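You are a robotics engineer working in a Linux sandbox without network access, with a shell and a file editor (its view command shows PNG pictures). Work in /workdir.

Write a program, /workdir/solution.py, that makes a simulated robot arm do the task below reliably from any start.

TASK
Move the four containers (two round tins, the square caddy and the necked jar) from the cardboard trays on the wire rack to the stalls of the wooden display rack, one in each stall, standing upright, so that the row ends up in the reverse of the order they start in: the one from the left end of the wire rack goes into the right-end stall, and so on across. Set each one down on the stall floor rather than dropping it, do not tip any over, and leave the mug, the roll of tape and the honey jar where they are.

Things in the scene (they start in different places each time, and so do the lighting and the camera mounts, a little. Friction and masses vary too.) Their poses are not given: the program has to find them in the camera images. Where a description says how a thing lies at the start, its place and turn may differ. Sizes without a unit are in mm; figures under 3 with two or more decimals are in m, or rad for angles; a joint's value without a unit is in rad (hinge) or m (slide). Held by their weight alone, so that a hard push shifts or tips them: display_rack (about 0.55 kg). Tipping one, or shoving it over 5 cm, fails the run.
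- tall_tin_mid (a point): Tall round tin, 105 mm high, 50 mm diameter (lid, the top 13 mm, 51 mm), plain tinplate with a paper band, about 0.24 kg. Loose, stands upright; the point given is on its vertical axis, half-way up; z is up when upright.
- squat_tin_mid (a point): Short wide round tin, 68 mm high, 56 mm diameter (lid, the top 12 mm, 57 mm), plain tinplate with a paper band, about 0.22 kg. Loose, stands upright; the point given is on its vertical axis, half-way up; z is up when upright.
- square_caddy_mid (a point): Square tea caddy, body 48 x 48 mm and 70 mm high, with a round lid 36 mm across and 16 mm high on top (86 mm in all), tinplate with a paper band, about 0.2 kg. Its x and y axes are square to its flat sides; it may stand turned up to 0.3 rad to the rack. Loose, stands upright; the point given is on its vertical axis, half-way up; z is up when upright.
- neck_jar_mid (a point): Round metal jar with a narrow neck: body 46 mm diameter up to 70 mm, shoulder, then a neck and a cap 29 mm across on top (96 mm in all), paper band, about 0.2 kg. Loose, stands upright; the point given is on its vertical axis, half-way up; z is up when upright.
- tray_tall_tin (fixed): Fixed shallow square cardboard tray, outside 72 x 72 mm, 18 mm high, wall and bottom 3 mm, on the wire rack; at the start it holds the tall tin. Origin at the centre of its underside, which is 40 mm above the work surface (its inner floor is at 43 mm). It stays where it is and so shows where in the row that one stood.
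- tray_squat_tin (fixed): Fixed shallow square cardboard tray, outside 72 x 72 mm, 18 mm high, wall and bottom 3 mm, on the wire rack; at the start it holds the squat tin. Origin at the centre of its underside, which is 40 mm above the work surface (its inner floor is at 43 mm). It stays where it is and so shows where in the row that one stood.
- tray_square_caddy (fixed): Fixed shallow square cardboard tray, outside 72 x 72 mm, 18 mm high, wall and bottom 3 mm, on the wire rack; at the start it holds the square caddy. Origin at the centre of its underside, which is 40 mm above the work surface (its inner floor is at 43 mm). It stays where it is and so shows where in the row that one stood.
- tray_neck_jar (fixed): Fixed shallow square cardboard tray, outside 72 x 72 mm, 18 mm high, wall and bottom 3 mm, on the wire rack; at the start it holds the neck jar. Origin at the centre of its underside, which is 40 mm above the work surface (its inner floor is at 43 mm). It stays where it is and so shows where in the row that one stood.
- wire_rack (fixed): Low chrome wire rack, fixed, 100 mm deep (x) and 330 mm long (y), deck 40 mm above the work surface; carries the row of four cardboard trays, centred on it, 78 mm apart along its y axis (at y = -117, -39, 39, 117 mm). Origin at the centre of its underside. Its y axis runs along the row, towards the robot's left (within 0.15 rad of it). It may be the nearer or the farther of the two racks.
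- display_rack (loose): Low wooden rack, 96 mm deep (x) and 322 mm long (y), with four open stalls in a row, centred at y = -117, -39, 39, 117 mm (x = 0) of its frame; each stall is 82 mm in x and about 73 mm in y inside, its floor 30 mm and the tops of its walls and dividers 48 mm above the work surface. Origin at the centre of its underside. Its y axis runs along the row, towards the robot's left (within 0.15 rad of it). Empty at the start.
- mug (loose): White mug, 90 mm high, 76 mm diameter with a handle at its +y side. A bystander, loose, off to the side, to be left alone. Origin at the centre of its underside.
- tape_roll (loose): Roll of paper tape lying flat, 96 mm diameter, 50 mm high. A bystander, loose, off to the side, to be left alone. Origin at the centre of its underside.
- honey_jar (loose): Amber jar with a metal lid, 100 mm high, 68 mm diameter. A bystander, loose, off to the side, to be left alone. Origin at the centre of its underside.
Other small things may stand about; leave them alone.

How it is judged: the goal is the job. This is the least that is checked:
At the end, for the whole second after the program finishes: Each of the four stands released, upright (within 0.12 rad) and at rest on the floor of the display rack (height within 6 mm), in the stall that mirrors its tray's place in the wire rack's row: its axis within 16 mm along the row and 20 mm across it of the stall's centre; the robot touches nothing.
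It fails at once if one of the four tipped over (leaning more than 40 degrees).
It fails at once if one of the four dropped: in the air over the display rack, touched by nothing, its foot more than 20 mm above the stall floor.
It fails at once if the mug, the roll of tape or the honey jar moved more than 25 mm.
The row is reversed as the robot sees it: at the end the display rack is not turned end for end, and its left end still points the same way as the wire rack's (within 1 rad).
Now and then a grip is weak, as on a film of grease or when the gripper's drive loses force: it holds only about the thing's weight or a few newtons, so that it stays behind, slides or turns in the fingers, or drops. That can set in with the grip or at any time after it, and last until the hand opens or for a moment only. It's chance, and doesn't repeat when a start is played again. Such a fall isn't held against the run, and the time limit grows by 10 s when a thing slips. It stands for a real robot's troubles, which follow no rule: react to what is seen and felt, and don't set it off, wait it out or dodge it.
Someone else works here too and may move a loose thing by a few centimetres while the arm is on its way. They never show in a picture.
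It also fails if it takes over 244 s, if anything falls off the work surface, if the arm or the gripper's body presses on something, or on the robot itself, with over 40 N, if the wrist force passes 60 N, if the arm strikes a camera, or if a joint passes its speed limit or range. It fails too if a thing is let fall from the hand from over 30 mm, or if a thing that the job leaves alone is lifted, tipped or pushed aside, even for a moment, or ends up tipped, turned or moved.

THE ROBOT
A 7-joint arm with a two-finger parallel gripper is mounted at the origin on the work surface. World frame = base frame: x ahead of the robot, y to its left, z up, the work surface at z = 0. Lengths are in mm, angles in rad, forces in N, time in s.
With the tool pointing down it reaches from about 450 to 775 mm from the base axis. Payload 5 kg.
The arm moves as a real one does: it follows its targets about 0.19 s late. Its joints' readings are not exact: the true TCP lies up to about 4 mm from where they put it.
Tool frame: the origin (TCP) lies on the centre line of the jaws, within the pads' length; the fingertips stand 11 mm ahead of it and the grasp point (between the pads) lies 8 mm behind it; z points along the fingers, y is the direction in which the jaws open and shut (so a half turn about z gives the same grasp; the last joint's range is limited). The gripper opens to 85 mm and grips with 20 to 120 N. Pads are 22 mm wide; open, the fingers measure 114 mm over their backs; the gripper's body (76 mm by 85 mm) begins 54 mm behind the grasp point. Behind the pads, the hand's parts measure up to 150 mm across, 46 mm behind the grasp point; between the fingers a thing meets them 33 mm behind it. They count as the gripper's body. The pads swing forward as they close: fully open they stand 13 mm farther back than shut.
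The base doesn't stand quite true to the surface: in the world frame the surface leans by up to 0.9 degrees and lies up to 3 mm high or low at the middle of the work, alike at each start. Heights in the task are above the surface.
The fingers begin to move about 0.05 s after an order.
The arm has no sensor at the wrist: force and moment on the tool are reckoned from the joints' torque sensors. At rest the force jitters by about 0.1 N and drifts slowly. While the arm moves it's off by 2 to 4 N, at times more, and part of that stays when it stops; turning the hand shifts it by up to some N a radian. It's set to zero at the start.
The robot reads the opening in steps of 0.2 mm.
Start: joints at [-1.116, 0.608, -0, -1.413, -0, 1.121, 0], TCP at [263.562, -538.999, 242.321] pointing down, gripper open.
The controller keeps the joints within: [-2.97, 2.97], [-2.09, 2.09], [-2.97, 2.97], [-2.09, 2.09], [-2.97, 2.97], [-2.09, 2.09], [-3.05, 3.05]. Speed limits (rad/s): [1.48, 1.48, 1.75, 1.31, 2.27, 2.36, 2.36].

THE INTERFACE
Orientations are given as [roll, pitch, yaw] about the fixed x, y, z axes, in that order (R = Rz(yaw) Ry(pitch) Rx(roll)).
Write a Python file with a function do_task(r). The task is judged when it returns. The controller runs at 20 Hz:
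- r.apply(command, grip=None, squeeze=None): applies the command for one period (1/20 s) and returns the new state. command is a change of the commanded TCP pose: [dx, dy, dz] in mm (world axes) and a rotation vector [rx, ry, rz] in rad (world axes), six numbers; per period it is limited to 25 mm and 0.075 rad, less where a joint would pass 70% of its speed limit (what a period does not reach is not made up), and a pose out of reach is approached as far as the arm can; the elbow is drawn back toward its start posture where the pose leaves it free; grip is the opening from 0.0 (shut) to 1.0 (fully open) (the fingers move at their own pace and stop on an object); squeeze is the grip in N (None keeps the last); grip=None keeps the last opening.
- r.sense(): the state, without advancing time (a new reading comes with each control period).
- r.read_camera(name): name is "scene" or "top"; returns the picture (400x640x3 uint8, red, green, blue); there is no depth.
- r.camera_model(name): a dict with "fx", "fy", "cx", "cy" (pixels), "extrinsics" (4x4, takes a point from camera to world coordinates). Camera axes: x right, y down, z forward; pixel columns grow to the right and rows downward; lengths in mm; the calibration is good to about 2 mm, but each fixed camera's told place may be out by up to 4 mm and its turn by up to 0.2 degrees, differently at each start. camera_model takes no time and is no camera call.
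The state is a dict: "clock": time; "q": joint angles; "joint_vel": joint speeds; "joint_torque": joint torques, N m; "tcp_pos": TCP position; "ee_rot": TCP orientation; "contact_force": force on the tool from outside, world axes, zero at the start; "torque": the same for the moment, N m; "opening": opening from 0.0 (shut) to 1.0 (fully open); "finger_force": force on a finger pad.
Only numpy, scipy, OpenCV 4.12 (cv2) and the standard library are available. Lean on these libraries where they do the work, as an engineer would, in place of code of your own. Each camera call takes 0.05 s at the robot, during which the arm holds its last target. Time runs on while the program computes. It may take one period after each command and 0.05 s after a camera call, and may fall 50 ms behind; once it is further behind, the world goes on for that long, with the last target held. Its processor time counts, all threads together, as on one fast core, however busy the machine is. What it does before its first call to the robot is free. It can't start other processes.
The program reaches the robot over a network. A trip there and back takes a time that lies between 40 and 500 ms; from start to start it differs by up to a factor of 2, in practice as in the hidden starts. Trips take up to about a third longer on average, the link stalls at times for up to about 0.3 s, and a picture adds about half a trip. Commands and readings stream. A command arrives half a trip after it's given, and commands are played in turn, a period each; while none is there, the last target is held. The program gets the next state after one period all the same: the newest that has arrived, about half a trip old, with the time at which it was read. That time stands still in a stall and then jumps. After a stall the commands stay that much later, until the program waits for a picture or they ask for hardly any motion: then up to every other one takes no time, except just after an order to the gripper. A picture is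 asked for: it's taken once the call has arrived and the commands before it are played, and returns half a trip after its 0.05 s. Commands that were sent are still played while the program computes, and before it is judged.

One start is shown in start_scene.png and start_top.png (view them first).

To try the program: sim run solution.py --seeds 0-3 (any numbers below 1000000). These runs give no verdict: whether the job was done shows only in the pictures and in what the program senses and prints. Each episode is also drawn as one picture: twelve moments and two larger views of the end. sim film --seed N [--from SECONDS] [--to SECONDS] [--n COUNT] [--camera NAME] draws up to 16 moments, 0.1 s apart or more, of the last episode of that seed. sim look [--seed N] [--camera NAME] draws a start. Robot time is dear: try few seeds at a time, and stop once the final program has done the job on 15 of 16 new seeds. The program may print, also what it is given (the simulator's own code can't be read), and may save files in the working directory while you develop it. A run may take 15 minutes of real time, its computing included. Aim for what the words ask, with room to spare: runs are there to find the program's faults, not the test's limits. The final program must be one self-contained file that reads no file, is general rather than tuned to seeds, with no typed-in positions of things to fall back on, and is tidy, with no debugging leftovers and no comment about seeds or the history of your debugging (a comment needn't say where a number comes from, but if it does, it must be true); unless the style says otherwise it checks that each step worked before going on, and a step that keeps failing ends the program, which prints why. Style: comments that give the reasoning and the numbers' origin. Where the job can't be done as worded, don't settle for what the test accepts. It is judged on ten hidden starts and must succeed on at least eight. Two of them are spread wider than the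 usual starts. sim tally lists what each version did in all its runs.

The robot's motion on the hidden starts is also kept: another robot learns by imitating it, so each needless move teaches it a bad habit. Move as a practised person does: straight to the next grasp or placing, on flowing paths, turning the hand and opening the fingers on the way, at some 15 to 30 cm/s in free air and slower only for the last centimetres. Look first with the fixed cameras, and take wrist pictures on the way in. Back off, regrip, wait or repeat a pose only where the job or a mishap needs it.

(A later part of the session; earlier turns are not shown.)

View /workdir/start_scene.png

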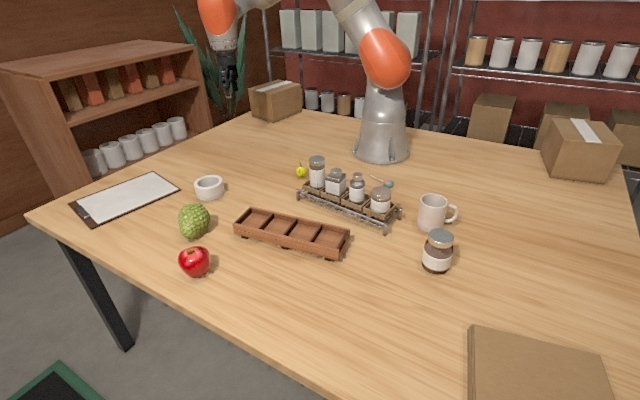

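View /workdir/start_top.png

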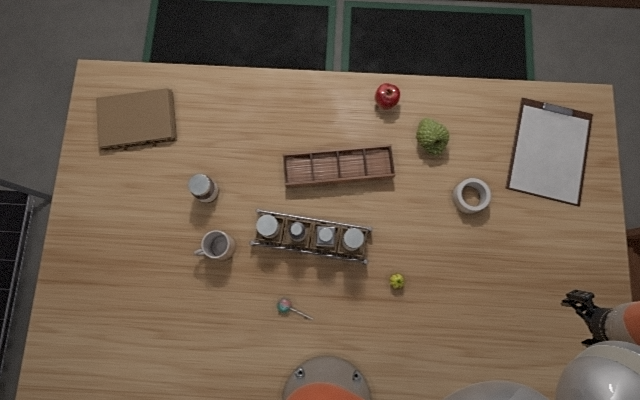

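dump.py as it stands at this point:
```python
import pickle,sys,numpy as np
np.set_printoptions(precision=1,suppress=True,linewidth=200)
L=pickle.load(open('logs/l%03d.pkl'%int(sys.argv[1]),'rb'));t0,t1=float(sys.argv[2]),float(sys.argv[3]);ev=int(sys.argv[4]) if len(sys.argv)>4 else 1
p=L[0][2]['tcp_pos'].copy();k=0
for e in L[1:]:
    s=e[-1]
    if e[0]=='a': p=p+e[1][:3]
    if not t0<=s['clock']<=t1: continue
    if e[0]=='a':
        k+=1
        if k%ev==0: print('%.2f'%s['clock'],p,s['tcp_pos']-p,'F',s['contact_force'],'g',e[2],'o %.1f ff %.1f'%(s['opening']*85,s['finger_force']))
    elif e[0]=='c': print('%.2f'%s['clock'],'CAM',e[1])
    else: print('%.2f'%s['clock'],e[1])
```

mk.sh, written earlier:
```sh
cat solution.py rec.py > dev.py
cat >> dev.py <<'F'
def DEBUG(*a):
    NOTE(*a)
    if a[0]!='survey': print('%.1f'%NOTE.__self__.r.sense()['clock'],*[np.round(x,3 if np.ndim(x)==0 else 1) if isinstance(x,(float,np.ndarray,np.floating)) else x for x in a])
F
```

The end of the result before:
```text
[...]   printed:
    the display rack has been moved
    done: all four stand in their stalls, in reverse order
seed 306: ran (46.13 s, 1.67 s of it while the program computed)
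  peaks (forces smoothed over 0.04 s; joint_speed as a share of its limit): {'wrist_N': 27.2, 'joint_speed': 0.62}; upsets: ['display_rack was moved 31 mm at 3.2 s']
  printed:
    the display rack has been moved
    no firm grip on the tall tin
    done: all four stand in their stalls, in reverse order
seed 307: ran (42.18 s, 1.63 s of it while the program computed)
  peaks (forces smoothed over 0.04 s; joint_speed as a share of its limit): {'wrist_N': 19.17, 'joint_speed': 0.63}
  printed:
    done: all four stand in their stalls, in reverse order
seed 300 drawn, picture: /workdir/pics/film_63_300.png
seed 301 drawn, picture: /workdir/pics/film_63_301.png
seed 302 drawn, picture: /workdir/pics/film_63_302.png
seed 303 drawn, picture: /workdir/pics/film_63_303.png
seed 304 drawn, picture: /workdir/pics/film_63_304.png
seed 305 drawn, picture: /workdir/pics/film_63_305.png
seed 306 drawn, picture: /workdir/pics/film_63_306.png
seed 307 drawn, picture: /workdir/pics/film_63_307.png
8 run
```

```bash
cd /workdir; cat > ends.py <<'E'
import cv2,sys,glob,numpy as np
ims=[]
for s in sys.argv[1:]:
    f=max(glob.glob(f'pics/film_*_{s}.png'),key=lambda f:int(f.split('_')[1]));im=cv2.imread(f)
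    a=cv2.resize(im[70:170,90:225],(432,320),interpolation=cv2.INTER_CUBIC);b=cv2.resize(im[815:1015,780:1050],(432,320),interpolation=cv2.INTER_CUBIC);cv2.putText(a,s,(5,25),0,.8,(0,255,255),2);ims.append(np.hstack([a,b]))
cv2.imwrite('pics/ends.png',np.vstack([np.hstack(ims[i:i+2]) for i in range(0,len(ims),2)]))
E
python3 ends.py 300 301 302 303 304 305 306 307; sh mk.sh; sim run dev.py --seeds 300,306 | grep -e seed -e grasp -e touch -e firm -e peaks -e log
```

View /workdir/pics/ends.png

```text
seed 300: ran (43.39 s, 1.59 s of it while the program computed)
  peaks (forces smoothed over 0.04 s; joint_speed as a share of its limit): {'wrist_N': 35.99, 'joint_speed': 0.62}; upsets: ['display_rack was moved 15 mm at 4.6 s']
    5.9 grasp square caddy 47.451 21.575 [-2.1 -2.1  6.8]
    11.8 touch 0.197 7.832 0.889 False
    15.0 grasp tall tin 50.1 20.245 [-1.8 -1.1  5. ]
    21.3 touch 0.08 10.833 0.195 False
    24.6 grasp neck jar 44.56 22.183 [-1.1 -1.9  7.1]
    30.3 touch 0.151 8.04 0.317 False
    33.5 grasp squat tin 55.881 19.415 [-5.8 -3.2 14.5]
    39.7 touch 0.243 7.833 0.542 False
    log 41
seed 306: ran (44.11 s, 1.66 s of it while the program computed)
  peaks (forces smoothed over 0.04 s; joint_speed as a share of its limit): {'wrist_N': 33.94, 'joint_speed': 0.62}; upsets: ['display_rack was moved 31 mm at 3.2 s']
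    5.4 grasp neck jar 44.801 21.361 [-2.1 -1.   7.5]
    11.2 touch 0.216 7.349 0.485 False
    14.5 grasp square caddy 47.932 20.261 [-2.1 -0.7  7.3]
    22.0 touch -0.227 5.433 0.579 False
    25.6 grasp squat tin 55.881 19.671 [-1.6 -1.4  8.8]
    31.6 touch 0.192 8.809 0.062 False
    34.8 grasp tall tin 50.1 20.078 [ 0.5 -0.5  3.2]
    40.7 touch -0.095 7.38 0.556 False
    log 42
seed 300 drawn, picture: /workdir/pics/film_65_300.png
seed 306 drawn, picture: /workdir/pics/film_65_306.png
```

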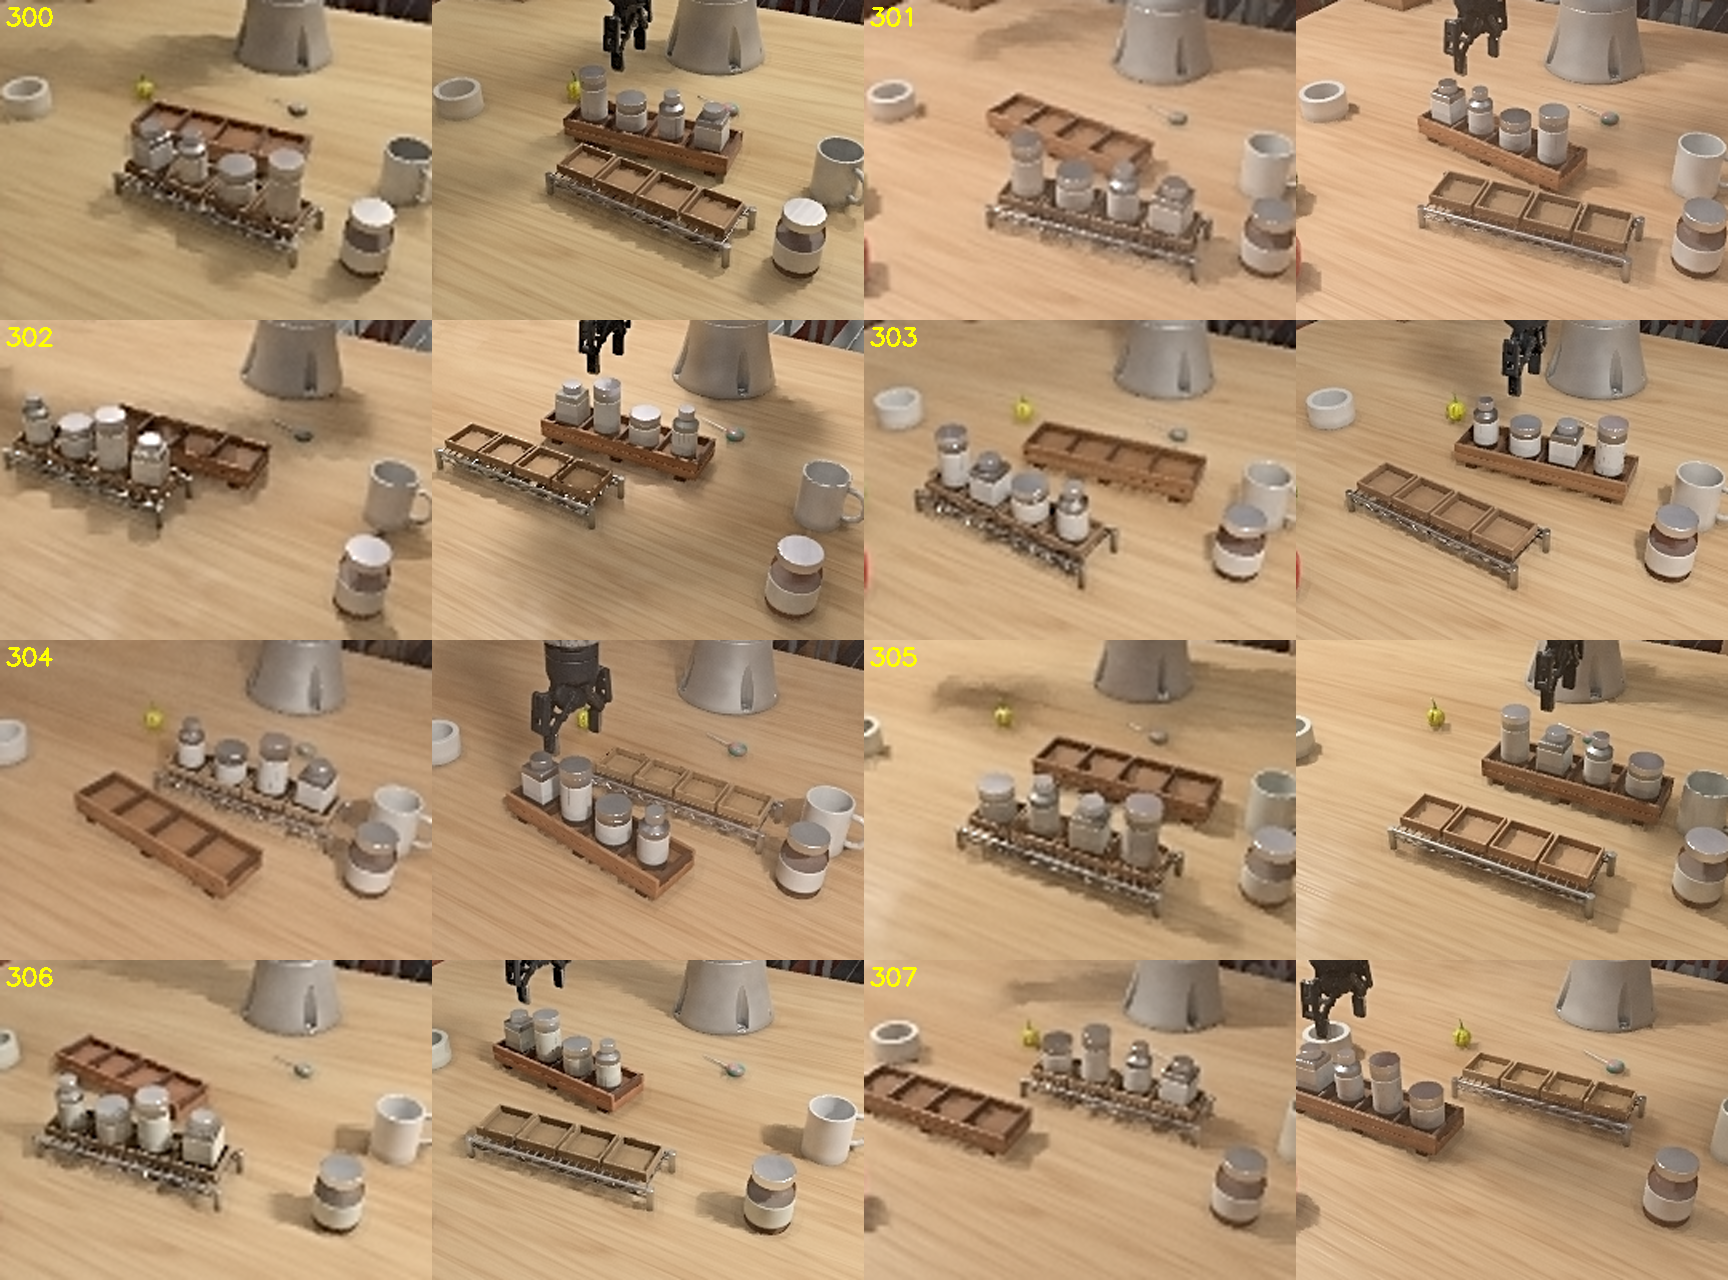

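```bash
cd /workdir; python3 - <<'E'
import pickle,numpy as np
for n in (41,42,33,35,37,39):
    L=pickle.load(open('logs/l%03d.pkl'%n,'rb'));o=[]
    T=np.array([e[-1]['clock'] for e in L]);F=np.array([np.linalg.norm(e[-1]['contact_force']) for e in L])
    for e in L:
        if e[0]=='n' and e[1][0] in('grasp','touch'):
            t=e[-1]['clock'];o.append('%s r%.0f %.0f'%(e[1][0],np.hypot(*e[-1]['tcp_pos'][:2]),F[(T>t-1)&(T<t+1)].max()))
    print(n,o)
E
python3 dump.py 41 20.4 22
```

```text
41 ['grasp r584 8', 'touch r447 37', 'grasp r643 5', 'touch r436 28', 'grasp r591 8', 'touch r429 35', 'grasp r616 16', 'touch r426 36']
42 ['grasp r667 8', 'touch r449 34', 'grasp r637 8', 'touch r496 10', 'grasp r650 9', 'touch r451 26', 'grasp r640 6', 'touch r467 11']
33 ['grasp r579 9', 'touch r679 15', 'grasp r527 13', 'touch r711 10', 'grasp r548 9', 'touch r681 15', 'grasp r533 14', 'touch r691 12']
35 ['grasp r451 15', 'touch r684 14', 'grasp r519 10', 'touch r640 15', 'grasp r460 8', 'touch r660 15', 'grasp r486 18', 'touch r643 17']
37 ['grasp r560 14', 'touch r705 15', 'grasp r577 7', 'touch r725 8', 'grasp r554 11', 'touch r705 12', 'grasp r556 7', 'touch r712 7']
39 ['grasp r493 13', 'touch r707 14', 'grasp r532 7', 'touch r660 9', 'grasp r496 12', 'touch r684 14', 'grasp r508 11', 'touch r665 15']
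20.41 [429.  -75.6 104. ] [-0.1  0.   2.1] F [-0.3 -1.8 -1.3] g 0.0 o 49.9 ff 21.3
20.46 [429.  -75.6 103.8] [-0.1  0.   2.1] F [-0.3 -1.5 -1. ] g 0.0 o 49.9 ff 21.3
20.52 [429.  -75.6 103.7] [-0.1  0.   2.1] F [-0.5 -1.7 -1.9] g 0.0 o 49.9 ff 21.3
20.57 [429.  -75.6 103.5] [-0.1  0.   2.1] F [-0.6 -1.8 -2. ] g 0.0 o 49.9 ff 21.3
20.61 [429.  -75.6 103.4] [-0.1  0.   2.1] F [-1.  -1.5 -1.8] g 0.0 o 49.9 ff 21.3
20.64 [429.  -75.6 103.2] [-0.1 -0.   2.1] F [-1.  -1.8 -1.7] g 0.0 o 49.9 ff 21.3
20.69 [429.  -75.6 103.1] [-0.1 -0.   2.1] F [-0.7 -2.1 -1.5] g 0.0 o 49.9 ff 21.3
20.75 [429.  -75.6 103. ] [-0.1  0.   2. ] F [-0.6 -2.  -1.4] g 0.0 o 49.9 ff 21.3
20.80 [429.  -75.6 103. ] [-0.1  0.   1.9] F [-0.9 -2.3 -1. ] g 0.0 o 49.9 ff 21.3
20.87 [429.  -75.6 103. ] [-0.   0.   1.7] F [-1.  -2.4 -0.6] g 0.0 o 49.9 ff 21.3
20.91 [429.  -75.6 103. ] [-0.   0.   1.6] F [-0.7 -2.4 -1.1] g 0.0 o 49.9 ff 21.3
20.94 [429.  -75.6 103. ] [-0.   0.   1.5] F [-0.5 -2.4 -0.7] g 0.0 o 49.9 ff 21.3
20.99 [429.  -75.6 103. ] [-0.1  0.   1.3] F [-0.2 -2.5 -0.6] g 0.0 o 49.9 ff 21.3
21.07 [429.  -75.6 103. ] [-0.1  0.   1.1] F [-0.4 -2.6 -0.9] g 0.0 o 49.9 ff 21.3
21.11 [429.  -75.6 103. ] [-0.1 -0.   1. ] F [-0.5 -2.3 -1.2] g 0.0 o 49.9 ff 21.3
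21.14 [429.  -75.6 103. ] [-0.1  0.   0.9] F [-0.2 -2.5 -1.1] g 0.0 o 49.9 ff 21.3
21.19 [429.  -75.6 103. ] [-0.1  0.   0.7] F [-0.8 -2.1  0.5] g 0.0 o 49.9 ff 21.3
21.26 [429.  -75.6 103. ] [-0.1  0.   0.6] F [-2.7 -1.9  8.8] g 0.0 o 49.9 ff 21.6
21.26 ('touch', np.float64(0.07965442673565803), np.float64(10.83334649275577), np.float64(0.19472124275270095), False)
21.32 [429.  -75.6 103.6] [-0.  -0.  -0.1] F [-3.9 -1.8 14.8] g 1.0 o 50.1 ff 21.9
21.37 [429.  -75.6 103.6] [-0.  -0.  -0.1] F [-5.1 -1.6 19.2] g 1.0 o 50.1 ff 22.1
21.41 [429.  -75.6 103.6] [-0.  -0.  -0.2] F [-5.8 -1.7 21.8] g 1.0 o 50.1 ff 22.2
21.45 [429.  -75.6 104.8] [-0.  -0.  -1.5] F [-6.3 -1.4 23.5] g 1.0 o 50.1 ff 22.3
21.50 [429.  -75.6 107.9] [-0.  -0.1 -4.6] F [-6.7 -1.2 25. ] g 1.0 o 50.1 ff 22.4
21.57 [429.  -75.6 113.4] [ -0.   -0.  -10.1] F [-6.8 -1.  26.1] g 1.0 o 50.1 ff 22.4
21.62 [429.  -75.6 121. ] [ -0.   -0.1 -17.7] F [-6.8 -0.9 26.6] g 1.0 o 50.1 ff 22.4
21.67 [429.  -75.6 130.8] [  0.   -0.1 -27.5] F [-6.8 -1.  26.6] g 1.0 o 50.1 ff 22.5
21.71 [429.4 -75.3 140.9] [ -0.4  -0.4 -37.6] F [-7.  -1.2 27. ] g 1.0 o 50.1 ff 22.5
21.76 [431.  -73.7 149.6] [ -2.   -2.  -46.3] F [-5.6 -1.1 25.4] g 1.0 o 50.1 ff 22.3
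21.81 [433.9 -70.9 157.5] [ -4.9  -4.8 -54.2] F [ 1.8 -1.3  1.8] g 1.0 o 50.6 ff 0.1
21.85 [438.  -66.9 164.4] [ -9.   -8.7 -61.2] F [-0.3 -0.9  0.4] g 1.0 o 55.9 ff 0.0
21.90 [443.6 -61.5 170.5] [-14.6 -14.1 -67.3] F [ 0.  -0.7  0.7] g 1.0 o 62.9 ff 0.0
21.96 [450.7 -54.7 175.8] [-21.8 -20.9 -72.5] F [-0.3 -1.1  0.6] g 1.0 o 71.1 ff 0.0
```

```bash
cd /workdir && wc -l solution.py && cat solution.py
```

```bash
cd /workdir && sim tally | tail -40; cat mk.sh; cat ends.py
```

```text
1076 solution.py
"""Move four containers from the wire rack to the display rack, reversing the row.

Both fixed cameras survey the table while the arm is still out of the way. After that
the arm hides the work from the top camera, so the scene camera does the checking: one
picture as the fingers shut (where is the container in the hand?) and one just above
the stall (has it slipped, has the rack been moved?). Poses come from fitting outline
models to the pictures' edges. Lengths are in mm, angles in rad, forces in N.
"""
from dataclasses import dataclass

import cv2
import numpy as np
from scipy.optimize import linear_sum_assignment
from scipy.spatial.transform import Rotation

cv2.setNumThreads(1)

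# ---------------------------------------------------------------- the things
# Sizes are from the task's description unless a comment says otherwise.
SLOTS = np.array([-117.0, -39.0, 39.0, 117.0])   # trays and stalls along their row
TRAY_FLOOR, TRAY_RIM = 43.0, 58.0
STALL_FLOOR, STALL_RIM = 30.0, 48.0
STALL_HALF = (41.0, 36.5)
DISPLAY_HALF, WIRE_HALF = (48.0, 161.0), (50.0, 165.0)
BYSTANDER_TOP = 100.0                            # the honey jar is the tallest
BAND_BOTTOM = 13.0                               # paper band's lower edge, read off pictures


@dataclass(frozen=True)
class Kind:
    name: str
    height: float
    width: float      # of the body
    shoulder: float   # height at which the body's full width ends
    lid: float        # diameter of the lid or cap
    band_top: float   # read off pictures
    grasp: float      # height of the grasp point above the foot
    square: bool = False

    @property
    def radius(self):
        """Radius of the circle that holds the thing, seen from above."""
        return self.width / 2 * (np.sqrt(2) if self.square else 1.0)


# The grasp point is above the centre of mass, so that a thing hangs upright, and at most
# 27 mm below the top (the palm is at 33 mm), which still puts the pads on the body of
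# the caddy and the jar. The squat tin is taken high enough for the gripper's body
# (54 mm further up) to stay above the tall tin next door.
KINDS = (
    Kind("tall tin", 105, 50, 105, 51, 79, 82),
    Kind("squat tin", 68, 56, 68, 57, 49, 52),
    Kind("square caddy", 86, 48, 70, 36, 58, 61, square=True),
    Kind("neck jar", 96, 46, 70, 29, 60.5, 69),
)

# ---------------------------------------------------------------- the robot
PERIOD = 0.05
STROKE = 85.0
GRASP_BEHIND_TCP, TIP_AHEAD = 8.0, 11.0
SQUEEZE = 20.0            # the least there is; in a pressing test nothing slid at 40 N
SPEED, ACCEL = 280.0, 900.0
ELBOW_RATE = 0.85         # the controller clips the elbow at 70 % of 1.31 rad/s
SETTLE = 7                # periods until the arm, 0.19 s late, has come to rest
# Link lengths; they reproduce the start pose from the start joint angles.
SHOULDER = np.array([0.0, 0.0, 360.0])
UPPER_ARM, FOREARM, WRIST_TO_TCP = 420.0, 400.0, 288.3
WRIST_REACH = (422.0, 795.0)   # from the shoulder; the elbow is then at 2.06 and 0.49 rad

# Contact is stiff (about 20 N/mm) and is felt about half a second late, so the last
# millimetres are crept: 3 mm/s overshoots by about 1.5 mm, or 30 N.
CREEP_SPEED = 3.0
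TOUCH_FORCE = 5.0         # above the 2 to 4 N that the reading is off by in motion
# A slip shows in the pad force. In recorded holds that force shifted by up to 1.5 N as the
# thing left the floor and then stayed within 0.3 N; a slip moved it by 0.5 N to 15 N.
LIFT_OFF_DIP, STEADY_GRIP = 2.5, 0.45
HOVER = 38.0              # foot above the stall floor for the last look: 20 above the rim
CARRY_MARGIN = 30.0       # room under a carried thing, most of what it can slide down
MAX_TWIST = 0.2           # tilted further along the row, the gripper's body may meet a neighbour
ATTEMPTS = 4

UP = np.array([0.0, 0.0, 1.0])


class Failure(Exception):
    """The job cannot be carried on."""


def surface(p):
    """Height of the work surface under p, in the arm's own coordinates.

    The lean of the base is the same at every start. The plane was fitted to the heights
    at which the arm touched lids and stall floors, and matches them within 0.4 mm.
    """
    p = np.asarray(p)
    return -1.65 - 0.0038 * (p[..., 0] - 550.0) - 0.0073 * p[..., 1]


def on_level(p, level):
    """The point over p that lies `level` above the work surface."""
    return np.array([p[0], p[1], surface(p) + level])


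def turn(yaw=0.0, lean=0.0, twist=0.0):
    """Rotation matrix: yaw about z, lean about the row (y), twist about the jaw axis (x)."""
    return Rotation.from_euler("xyz", [twist, lean, yaw]).as_matrix()


@dataclass
class Rack:
    pos: np.ndarray
    yaw: float
    half: tuple
    floor: float
    rim: float

    def slot(self, index):
        return on_level(self.pos + turn(self.yaw) @ [0, SLOTS[index], 0], self.floor)

    def local(self, p):
        return (p - self.pos) @ turn(self.yaw)

    def gap(self, p):
        """Horizontal distance from the rack's footprint, zero inside it."""
        outside = np.maximum(np.abs(self.local(p)[..., :2]) - self.half, 0)
        return np.linalg.norm(outside, axis=-1)


@dataclass(eq=False)
class Container:
    kind: Kind
    pos: np.ndarray       # centre of its foot
    yaw: float            # of its flat sides; for a round one, the direction to grip it in
    stall: int            # where it has to go
    tilt: tuple = (0.0, 0.0)   # lean and twist, if it has come to rest against a wall
    placed: bool = False
    attempts: int = 0

    @property
    def rot(self):
        return turn(self.yaw, *self.tilt)

    @property
    def hull(self):
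        return container_hull(self.kind, self.pos, self.rot)


@dataclass
class Hold:
    """How a container sits in the hand, in the hand's upright frame (x jaws, z up)."""
    kind: Kind
    opening: float
    pads: np.ndarray      # from the TCP to the point of its axis that was grasped
    twist: float          # how far it is turned between the pads
    slide: float = 0.0    # how far it is seen to have slid down since
    unsure: bool = False  # its height in the hand is known from pictures only

    @property
    def offset(self):
        """From the TCP to the container's foot, leaving out the slide."""
        return self.pads - turn(twist=self.twist) @ UP * self.kind.grasp

    def depth(self, attitude):
        """How far the container's lowest point is below the TCP, leaving out the slide."""
        axis = attitude @ turn(twist=self.twist) @ UP
        return -(attitude @ self.offset)[2] + self.kind.width / 2 * np.hypot(*axis[:2])


# ---------------------------------------------------------------- outline models
# An outline is an array of rows [point (3), tangent (3), side]. Side +1 marks a border
# with the background to the right of the tangent, -1 to its left, 0 an inner edge.
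def line(a, b, side=0, step=4.0):
    a, b = np.array(a, float), np.array(b, float)
    length = np.linalg.norm(b - a)
    n = max(int(length / step), 1)
    u = (np.arange(n)[:, None] + 0.5) / n
    return np.c_[a + u * (b - a), np.tile((b - a) / length, (n, 1)), np.full(n, side)]


def arc(radius, z, start, stop, side=0, step=3.5):
    n = max(int(radius * (stop - start) / step), 2)
    a = start + (np.arange(n) + 0.5) / n * (stop - start)
    return np.c_[radius * np.cos(a), radius * np.sin(a), np.full(n, z),
                 -np.sin(a), np.cos(a), np.zeros(n), np.full(n, side)]


def posed(parts, pos, rot):
    e = np.vstack(parts)
    return np.c_[e[:, :3] @ rot.T + pos, e[:, 3:6] @ rot.T, e[:, 6]]


def container_outline(kind, pos, rot, eye, lower_edge=True):
    """The edges of a container that can be seen from `eye`.

    Its bare foot mirrors the surroundings and is left out. The band's lower edge is
    strong, but runs together with the foot or a tray's wall and so is a few mm off.
    """
    eye = (eye - pos) @ rot
    r, azimuth = kind.width / 2, np.arctan2(eye[1], eye[0])
    near = (azimuth - np.pi / 2, azimuth + np.pi / 2)
    step = 3.5 * np.linalg.norm(eye) / np.hypot(*eye[:2])   # uprights are foreshortened

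    def uprights(right, left, low, high):
        return [line([*right, low], [*right, high], 1, step),
                line([*left, high], [*left, low], 1, step)]

    parts = [arc(kind.lid / 2, kind.height, 0, 2 * np.pi)]
    band = [(kind.band_top, -1), (BAND_BOTTOM, 1)][:1 + lower_edge]
    across = np.array([-np.sin(azimuth), np.cos(azimuth)])
    if kind.square:
        corners = r * np.array([[1, -1], [1, 1], [-1, 1], [-1, -1]])
        for a, b in zip(corners, np.roll(corners, -1, axis=0)):
            facing = eye[:2] @ (a + b) > 2 * r * r
            parts.append(line([*a, kind.shoulder], [*b, kind.shoulder], int(not facing)))
            if facing:
                parts += [line([*a, z], [*b, z], side) for z, side in band]
        order = np.argsort(corners @ across)
        parts += uprights(corners[order[-1]], corners[order[0]], BAND_BOTTOM, kind.shoulder)
    else:
        parts += [arc(r, z, *near, side) for z, side in band]
        parts += uprights(r * across, -r * across, BAND_BOTTOM, kind.shoulder)
    if kind.shoulder < kind.height:
        edge = kind.lid / 2 * across
        parts += uprights(edge, -edge, kind.height - 13, kind.height)
    return posed(parts, pos, rot)


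def display_outline(pos, yaw, eye):
    """The display rack's edges between dark wood and light, as the scene camera sees them
    from the front; here side points to the light.

    The light outer rim blends into the table, so mostly the stalls' inner edges are used.
    """
    rot = turn(yaw)
    eye = (eye - pos) @ rot
    (hx, hy), (front, end) = STALL_HALF, DISPLAY_HALF
    parts = []
    for y in SLOTS:   # the back wall, the front wall and the side wall that faces the camera
        a, b = y - hy, y + hy
        wall, side = (a, 1) if eye[1] > y else (b, -1)
        parts += [line([-hx, b, STALL_RIM], [-hx, a, STALL_RIM], 1),
                  line([front, a, STALL_RIM], [front, b, STALL_RIM], -1),
                  line([3 - hx, wall, STALL_RIM], [hx - 3, wall, STALL_RIM], side),
                  line([hx / 2, wall, STALL_FLOOR], [3 - hx, wall, STALL_FLOOR], side)]
    for side in (-1, 1):   # the ends fix its place along the row when the side walls are edge-on
        if side * eye[1] < end + 150:
            y = side * end
            parts += [line([front, y, STALL_FLOOR - 8], [front, y, STALL_RIM], side, 2.0),
                      line([front, y, STALL_RIM], [-hx, y, STALL_RIM], side)]
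    outline = posed(parts, pos, rot)
    outline[:, 2] += surface(outline[:, :3]) - surface(pos)
    return outline


def container_hull(kind, pos, rot):
    """Points whose convex hull holds the container."""
    rings = [arc(kind.radius, z, 0, 2 * np.pi, step=12) for z in (0, kind.shoulder)]
    return posed(rings + [arc(kind.lid / 2, kind.height, 0, 2 * np.pi, step=8)], pos, rot)[:, :3]


def hand_hulls(tcp, attitude, opening):
    """Convex pieces of the hand that can hide things from the scene camera."""
    def box(x0, x1, half_y, z0, z1):
        corners = [[x, y, z] for x in (x0, x1) for y in (-half_y, half_y) for z in (z0, z1)]
        return np.array(corners) @ attitude.T + tcp

    pad = opening / 2
    return [box(pad, pad + 13, 11, -6, 35),       # the finger on the camera's side
            box(pad - 6, pad + 28, 17, 38, 70),   # its links
            box(-36, 36, 32, 76, 300)]            # the gripper's body and the wrist


# ---------------------------------------------------------------- pictures
class View:
    """One picture with its camera, prepared for edge fitting.

    Logarithms make edges equally strong in light and shade. Redness, log(R/G), hardly
    changes with shadows: it is low on the containers, middling on the table and high on
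    the display rack and the trays.
    """

    def __init__(self, image, model, shift):
        pose = np.asarray(model["extrinsics"])
        self.rot, self.eye = pose[:3, :3], pose[:3, 3] + shift
        self.focal = np.array([model["fx"], model["fy"]])
        self.centre = np.array([model["cx"], model["cy"]])
        rgb = image.astype(np.float32) + 10   # the offset tames noise in the dark
        self.redness = cv2.log(rgb[..., 0] / rgb[..., 1])
        self.brightness = cv2.log(cv2.cvtColor(rgb, cv2.COLOR_RGB2GRAY))
        # Redness varies about a quarter as much as brightness, and is noisier.
        channels = (self.brightness, 4 * cv2.GaussianBlur(self.redness, (0, 0), 0.6))
        self.all_gradients = cv2.merge([cv2.Scharr(c, cv2.CV_32F, *d, scale=1 / 32)
                                        for c in channels for d in ((1, 0), (0, 1))])
        self.ignore([])

    def project(self, points):
        c = (points - self.eye) @ self.rot
        return c[..., :2] / c[..., 2:] * self.focal + self.centre

    @staticmethod
    def sample(image, pixels, mode=cv2.INTER_LINEAR):
        return cv2.remap(image, pixels.astype(np.float32), None, mode,
                         borderMode=cv2.BORDER_REPLICATE)

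    def cover(self, hulls):
        """Mask of the pixels that these convex bodies cover."""
        mask = np.zeros(self.redness.shape, np.uint8)
        for hull in hulls:
            cv2.fillConvexPoly(mask, cv2.convexHull(self.project(hull).round().astype(np.int32)), 1)
        return mask

    def ignore(self, hulls):
        """Leave the edges on these bodies out of the fits that follow."""
        self.hidden = self.cover(hulls)
        self.gradients = cv2.copyTo(self.all_gradients, 1 - self.hidden)

    def visible(self, outline):
        """The share of an outline that is not hidden."""
        pixels = self.project(outline[None, :, :3])
        return 1 - self.sample(self.hidden, pixels, cv2.INTER_NEAREST).mean()

    def across(self, outline, shifts):
        """Brightness and redness gradients across the outline, and the gradients' whole
        energy, for each of the given (small) shifts of the outline."""
        points = outline[:, :3]
        pixels = self.project(points)
        t = self.project(points + outline[:, 3:6]) - pixels
        t = (t / (np.linalg.norm(t, axis=1, keepdims=True) + 1e-9)).astype(np.float32)
        per_mm = np.stack([self.project(points + e) - pixels for e in np.eye(3)]).reshape(3, -1)
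        g = self.sample(self.gradients, pixels + (shifts @ per_mm).reshape(len(shifts), -1, 2),
                        cv2.INTER_CUBIC if len(shifts) < 100 else cv2.INTER_LINEAR)
        return (g[..., 1] * t[:, 0] - g[..., 0] * t[:, 1],
                g[..., 3] * t[:, 0] - g[..., 2] * t[:, 1], np.einsum("ijk,ijk->ij", g, g))

    # Both scores grow as the root of the contrast, so that a few glints cannot outvote a
    # long faint edge; 0.06 is about the gradient of wood grain and noise.
    def container_score(self, outline, shifts):
        """Edges along the outline, counted only where the outer side is not the greyer."""
        bright, red, energy = self.across(outline, shifts)
        right_way = np.clip(1 + 25 * red * outline[:, 6].astype(np.float32), 0, 1)
< truncated lines 342-796 >
...the floor of its own stall."""
        off = np.abs(self.display.local(item.pos)[:2] - [0, SLOTS[item.stall]])
        on_floor = abs(item.pos[2] - surface(item.pos) - STALL_FLOOR) < 2
        room = np.array(STALL_HALF) - item.kind.width / 2 + 2   # 2 mm for the fit's error
        return on_floor and not any(item.tilt) and np.all(off < room)

    def floor_under(self, p):
        racks = [rack for rack in (self.wire, self.display) if rack.gap(p) == 0]
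        return racks[0].floor if racks else 0.0

    def search_for(self, item, top, scene):
        """Find a container that may be anywhere, standing or leaning on a wall."""
        kind = item.kind
        # Try the grey blobs that are not the other containers, nor there from the start.
        points = table_map(STALL_FLOOR + 0.8 * kind.height)
        others = top.sample(top.cover(self.hulls(but=item)), top.project(points), cv2.INTER_NEAREST)
        grey, at_start = (cv2.blur(np.clip(-redness_map(v, points), 0, 0.12), (9, 9))
                          for v in (top, self.first_top))
        near_racks = np.minimum(self.wire.gap(points), self.display.gap(points)) < 10
        bystanders = np.uint8((at_start > 0.06) & (self.wire.gap(points) > 25))
        bystanders = cv2.dilate(bystanders, np.ones((21, 21)))   # they may have been moved a little
        grey[(others > 0) | ((bystanders > 0) & ~near_racks)] = 0
        top.ignore(self.hulls(but=item))
        fits = []
        for _ in range(3):
            i, j = np.unravel_index(grey.argmax(), grey.shape)
            cv2.circle(grey, (int(j), int(i)), 12, 0, -1)
            spot = on_level(points[i, j], self.floor_under(points[i, j]))
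            fits.append(fit_standing([top, scene], kind, spot, self.wire.yaw, 22, 0.72))
        pos, yaw, upright = max(fits, key=lambda result: result[2])

        # A wall 18 mm high props a foot up by 0.4 rad at most.
        def fit_leaning(tilt):
            axis = turn(yaw, *tilt) @ UP
            foot = on_level(pos - 0.7 * kind.height * axis,
                            self.floor_under(pos) + kind.width / 2 * np.hypot(*axis[:2]))
            return *fit_standing([top, scene], kind, foot, yaw, 10, 0.12, tilt), tilt

        angles = span(0.39, 0.13)
        tilts = [(a, b) for a in angles for b in angles if 0 < np.hypot(a, b) < 0.42]
        best = max(map(fit_leaning, tilts), key=lambda result: result[2])
        if best[2] < 1.2 * upright:
            best = pos, yaw, upright, (0.0, 0.0)
        if best[2] < 0.25:   # in recorded pictures: fallen up to 0.22, otherwise 0.28 or more
            raise Failure(f"the {kind.name} is not standing anywhere in reach; it may have fallen over")
        item.pos, item.yaw, _, item.tilt = best
        self.choose_jaws(item)

    # ------------------------------------------------------------ planning
    def choose_jaws(self, item):
        """For a container that stands on the table, turn the jaws so the fingers have room."""
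        if self.floor_under(item.pos) > 0 or any(item.tilt):
            return

        def room(yaw):
            fingers = item.pos + np.outer([-50, 50], turn(yaw)[:, 0])
            return min(self.wire.gap(fingers).min(), self.display.gap(fingers).min(), 25)

        # A quarter turn this way is within the last joint's range; the other way is not.
        item.yaw = max(item.yaw, item.yaw + np.pi / 2, key=room)

    def lowest_safe(self, points, yaw, item, hold):
        """The least TCP height over each point that clears everything on the table."""
        jaws = turn(yaw)[:, 0]
        # Each part is (centres, radius, reach below the TCP with its margin).
        parts = [(points + x * jaws, 20.0, TIP_AHEAD + 6) for x in (-45, -15, 15, 45)]
        if hold:
            parts.append((points, hold.kind.radius,
                          hold.depth(self.arm.attitude) + max(CARRY_MARGIN, hold.slide + 15)))
        need = np.zeros(len(points))
        for centres, radius, drop in parts:
            gaps = [rack.gap(centres) for rack in (self.wire, self.display)]
            tops = [np.where(np.minimum(*gaps) > 45, BYSTANDER_TOP, 0)]   # off the racks
            tops += [np.where(gap < radius + 10, rack.rim, 0)
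                     for gap, rack in zip(gaps, (self.wire, self.display))]
            for c in self.containers:
                if not (hold and c is item):
                    distance = np.linalg.norm((centres - c.pos)[:, :2], axis=1)
                    tops.append(np.where(distance < radius + c.kind.radius + 10,
                                         c.pos[2] + c.kind.height, 0))
            need = np.maximum(need, np.max(tops, axis=0) + drop)
        return need

    def route(self, goal, yaw, item=None, hold=None):
        """The lowest arch to the goal that clears everything: up, across and down in one sweep."""
        start = self.arm.pos
        distance = np.linalg.norm((goal - start)[:2])
        if distance < 8:
            return rounded(np.array([start, np.r_[goal[:2], max(start[2], goal[2])], goal]), [(20, 20)])
        # Within 5 mm of either end the hand is in the free column above its own place.
        stations = np.linspace(5, distance - 5, 60) if distance > 10 else np.array([distance / 2])
        ground = start + np.outer(stations / distance, goal - start)
        need = self.lowest_safe(ground, (yaw + self.arm.yaw) / 2, item, hold)
        sweep = min(distance / 2, 90)
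        for total in np.arange(0, 500, 10):
            rises = np.arange(0, total + 1, 10)
            # Among arches of the same total rise, the most level one comes first.
            for rise in sorted(rises, key=lambda up: abs(start[2] + 2 * up - goal[2] - total)):
                corners = np.array([start, start + rise * UP, goal + (total - rise) * UP, goal])
                if corners[:, 2].max() < need.max():
                    continue
                path = rounded(corners, [(50, sweep), (sweep, 50)])
                gone = np.linalg.norm((path - start)[:, :2], axis=1)
                if np.all(np.interp(stations, gone, path[:, 2]) >= need):
                    return path
        raise Failure("there is no clear path")

    def set_down_pose(self, item, hold):
        """TCP position and hand twist at which the container touches its stall's floor,
        if it has not slid."""
        # A turn in the fingers is undone with the hand.
        twist = -np.clip(hold.twist, -MAX_TWIST, MAX_TWIST)
        stall = self.display.slot(item.stall)
        goal = stall + UP * item.kind.grasp
        for _ in range(2):   # the hand's lean depends on where it ends up
            attitude = attitude_at(goal, self.display.yaw, twist)
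            goal = np.r_[(stall - attitude @ hold.offset)[:2], stall[2] + hold.depth(attitude)]
        return goal, twist

    # ------------------------------------------------------------ acting
    def grasp(self, item):
        """Take hold of a container, jaws across the row. Returns the hold, or None."""
        arm, kind = self.arm, item.kind
        # One that leans is met halfway by the hand, and taken higher, as its top edge is.
        twist = np.clip(item.tilt[1], -MAX_TWIST, MAX_TWIST)
        raised = kind.lid / 2 * np.hypot(item.tilt[0], item.tilt[1] - twist)
        goal = (item.pos + item.rot @ UP * kind.grasp
                + turn(item.yaw, 0, twist) @ UP * (raised - GRASP_BEHIND_TCP))
        arm.grip = 1.0
        arm.follow(self.route(goal, item.yaw), item.yaw, twist)
        arm.stay(SETTLE - 3)   # the rest passes before the fingers arrive
        for _ in range(2):
            arm.grip = 0.0
            arm.stay(8)        # they shut at about 130 mm/s
            view = self.look()
            if abs(arm.opening - kind.width) < 4 and arm.pad_force > 0.75 * SQUEEZE:
                arm.watch_grip(standing=True)
                item.placed = False
                hold = self.first_hold(view, item)
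                self.track_display_past_hand(view, item, hold)
                return hold
            print(f"no firm grip on the {kind.name}")
            if arm.opening < kind.width - 4:
                break          # it is not between the pads, so gripping again won't help
            arm.grip = 1.0
            arm.stay(6)
        return None

    def deliver(self, item, hold):
        """Carry the container to its stall and stand it there. False if it is lost on the way."""
        arm = self.arm
        for _ in range(2 * ATTEMPTS):
            goal, twist = self.set_down_pose(item, hold)
            path = self.route(goal + (HOVER + hold.slide) * UP, self.display.yaw, item, hold)
            # If the fingers close further it has gone, or hangs by its cap: stop and see.
            arrived = arm.follow(path, self.display.yaw, twist,
                                 trouble=lambda: arm.opening < hold.opening - 3)
            arm.stay(SETTLE)
            view = self.look()
            if arm.opening < min(item.kind.lid, item.kind.width) - 8:
                print(f"the {item.kind.name} is no longer in the hand")
                return False
            arm.resync()
            self.inspect_hold(view, hold)
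            # A rack that has been moved is followed and looked at again; it may still be moving.
            rack_in_place = self.track_display_past_hand(view, item, hold)
            if arrived and rack_in_place and self.set_down(item, hold):
                return True
        raise Failure(f"the {item.kind.name} cannot be set down in its stall")

    def set_down(self, item, hold):
        """Lower the container until it is felt to stand, and let go.

        Returns False, with the hand still shut, if it slips or meets something on the way.
        """
        arm = self.arm
        goal, twist = self.set_down_pose(item, hold)
        expected = goal[2] + hold.slide
        # Room for a slide too small to notice (3 mm has happened), or for the picture's error
        # after a known one (it has made them out to be up to 5.5 mm shorter than they were).
        creep_from = expected + (7.0 if hold.unsure else 3.5)
        unloaded = arm.upward_force

        def height():
            return arm.measured()[0][2]

        def touching():
            # In a weak grip the floor takes little more than the weight, but the pads feel it too.
            return arm.upward_force > unloaded + TOUCH_FORCE - 1.5 * arm.slip_felt

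        def trouble():
            bumped = arm.upward_force > unloaded + 2 * TOUCH_FORCE
            early = height() > creep_from + 2
            return (early and (bumped or arm.slip_felt)) or arm.opening < hold.opening - 3

        # Any sideways correction is finished while the foot is still 10 mm above the rim.
        clear = expected + STALL_RIM - STALL_FLOOR + 10
        above = np.r_[goal[:2], max(arm.pos[2], clear + 4)]
        sideways = np.linalg.norm((goal - arm.pos)[:2])
        corners = np.array([arm.pos, above, np.r_[goal[:2], creep_from]])
        path = rounded(corners, [(sideways, above[2] - clear)])
        arm.follow(path, self.display.yaw, twist, CREEP_SPEED, ACCEL / 3, trouble, brake=1)

        # Creep until it touches. Half a millimetre past the unslid height gives about 10 N,
        # so wait there for the late reading, and go further only if nothing is felt. A grip
        # that stays weak never passes much force on, but by then the foot is down for sure.
        for depth in (goal[2] - 0.5, goal[2] - 2.0):
            deadline = arm.state["clock"] + (creep_from - depth) / CREEP_SPEED + 3
            while (height() > depth + 0.15 and arm.state["clock"] < deadline
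                   and not (touching() or trouble())):
                arm.set_height(max(arm.pos[2] - CREEP_SPEED * PERIOD, depth))
        if trouble():
            # The command is ahead of the arm: call it back before the force builds up.
            arm.set_height(min(max(arm.pos[2], height()) + 2, arm.pos[2] + 20))
            return False

        tcp, attitude = arm.measured()
        felt_floor = touching() and abs(tcp[2] - goal[2]) < 1.5
        arm.grip = 1.0
        arm.set_height(max(arm.pos[2], tcp[2]))
        arm.stay(2)   # the pads are clear before the hand rises
        item.pos = on_level(tcp + attitude @ hold.offset, STALL_FLOOR)
        item.yaw, item.tilt, item.placed = self.display.yaw, (0.0, 0.0), felt_floor
        # The floor, felt at just the height expected, shows that it stands there. Otherwise
        # it takes a picture to be sure.
        if not felt_floor:
            self.check([item])
        return True

    def check(self, items):
        """Lift the open hand clear and see where these containers are."""
        arm = self.arm
        arm.grip = 1.0
        # The hand hides nothing from straight above the nearest place that one may be at.
        places = [p for c in items for p in (c.pos, self.display.slot(c.stall))]
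        nearest = min(places, key=lambda p: np.linalg.norm((p - arm.pos)[:2]))
        if np.linalg.norm((nearest - arm.pos)[:2]) < 15:
            nearest = arm.pos
        clear = max(c.pos[2] + c.kind.height for c in self.containers) + TIP_AHEAD + 25
        goal = np.r_[nearest[:2], max(clear, arm.pos[2])]
        if np.linalg.norm(goal - arm.pos) > 1:
            arm.follow(self.route(goal, arm.yaw), arm.yaw, arm.twist)
        arm.stay(SETTLE)
        scene = self.look()
        scene.ignore(self.hand() + self.hulls())
        self.track_display(scene)
        missing = [c for c in items if not (
            self.seen_standing(scene, c, c.pos, c.yaw)
            or self.seen_standing(scene, c, self.display.slot(c.stall), self.display.yaw))]
        if missing:   # out of the top camera's way, to look with both
            arm.follow(self.route(*self.parked), self.parked[1])
            arm.stay(SETTLE)
            top, scene = self.look("top"), self.look("scene")
            self.track_display(scene)
            for c in missing:
                self.search_for(c, top, scene)
        for c in items:
            c.placed = self.in_stall(c)

    def run(self):
        self.survey()
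        # The right end is nearest to the hand's start; each stall filled is then across
        # from the next tray, which keeps the empty trips short.
        queue = [self.containers[tray] for tray in (0, 3, 1, 2)]
        while waiting := [c for c in queue if not c.placed]:
            item = waiting[0]
            item.attempts += 1
            if item.attempts > ATTEMPTS:
                raise Failure(f"the {item.kind.name} is not in its stall after {ATTEMPTS} attempts")
            hold = self.grasp(item)
            if not (hold and self.deliver(item, hold)):
                self.check([item])
            if all(c.placed for c in queue):
                self.check(queue)
        print("done: all four stand in their stalls, in reverse order")


def do_task(r):
    try:
        Job(r).run()
    except Failure as failure:
        print(f"stopped: {failure}")
```

```text
versions 1-1: 2 runs
version 2, probe.py: 12 runs, on seeds 2-13; peak wrist force 0 N, highest fall 0 mm, largest shift of a thing to be left alone 0 mm
version 3, proto.py: 3 runs, on seeds 0-2; peak wrist force 60 N, highest fall 0 mm, largest shift of a thing to be left alone 1 mm
version 4, exp.py: 3 runs, on seeds 3-5; peak wrist force 61 N, highest fall 0 mm, largest shift of a thing to be left alone 0 mm
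version 5, exp.py: 3 runs, on seeds 6-8; peak wrist force 37 N, highest fall 0 mm, largest shift of a thing to be left alone 0 mm
version 6, dev.py: 4 runs, on seeds 0-3; peak wrist force 43 N, highest fall 0 mm, largest shift of a thing to be left alone 1 mm
version 7, dev.py: 8 runs, on seeds 4-11; peak wrist force 49 N, highest fall 0 mm, largest shift of a thing to be left alone 0 mm
version 8, inj.py: 2 runs, on seeds 6,12; peak wrist force 40 N, highest fall 12 mm, largest shift of a thing to be left alone 0 mm
version 9, inj.py: 2 runs, on seeds 6-7; peak wrist force 52 N, highest fall 20 mm, largest shift of a thing to be left alone 0 mm
version 10, dev.py: 8 runs, on seeds 100-107; peak wrist force 60 N, highest fall 1 mm, largest shift of a thing to be left alone 0 mm
version 11, dev.py: 8 runs, on seeds 200-207; peak wrist force 47 N, highest fall 0 mm, largest shift of a thing to be left alone 1 mm
version 12, solution.py as it stands: 8 runs, on seeds 300-307; peak wrist force 43 N, highest fall 0 mm, largest shift of a thing to be left alone 0 mm
version 13, dev.py: 2 runs, on seeds 300,306; peak wrist force 36 N, highest fall 0 mm, largest shift of a thing to be left alone 0 mm
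cat work.py rec.py > dev.py
cat >> dev.py <<'F'
def DEBUG(*a):
    NOTE(*a)
    if a[0]!='survey': print('%.1f'%NOTE.__self__.r.sense()['clock'],*[np.round(x,3 if np.ndim(x)==0 else 1) if isinstance(x,(float,np.ndarray,np.floating)) else x for x in a])
F
import cv2,sys,glob,numpy as np
ims=[]
for s in sys.argv[1:]:
    f=max(glob.glob(f'pics/film_*_{s}.png'),key=lambda f:int(f.split('_')[1]));im=cv2.imread(f)
    a=cv2.resize(im[70:170,90:225],(432,320),interpolation=cv2.INTER_CUBIC);b=cv2.resize(im[815:1015,780:1050],(432,320),interpolation=cv2.INTER_CUBIC);cv2.putText(a,s,(5,25),0,.8,(0,255,255),2);ims.append(np.hstack([a,b]))
cv2.imwrite('pics/ends.png',np.vstack([np.hstack(ims[i:i+2]) for i in range(0,len(ims),2)]))
```

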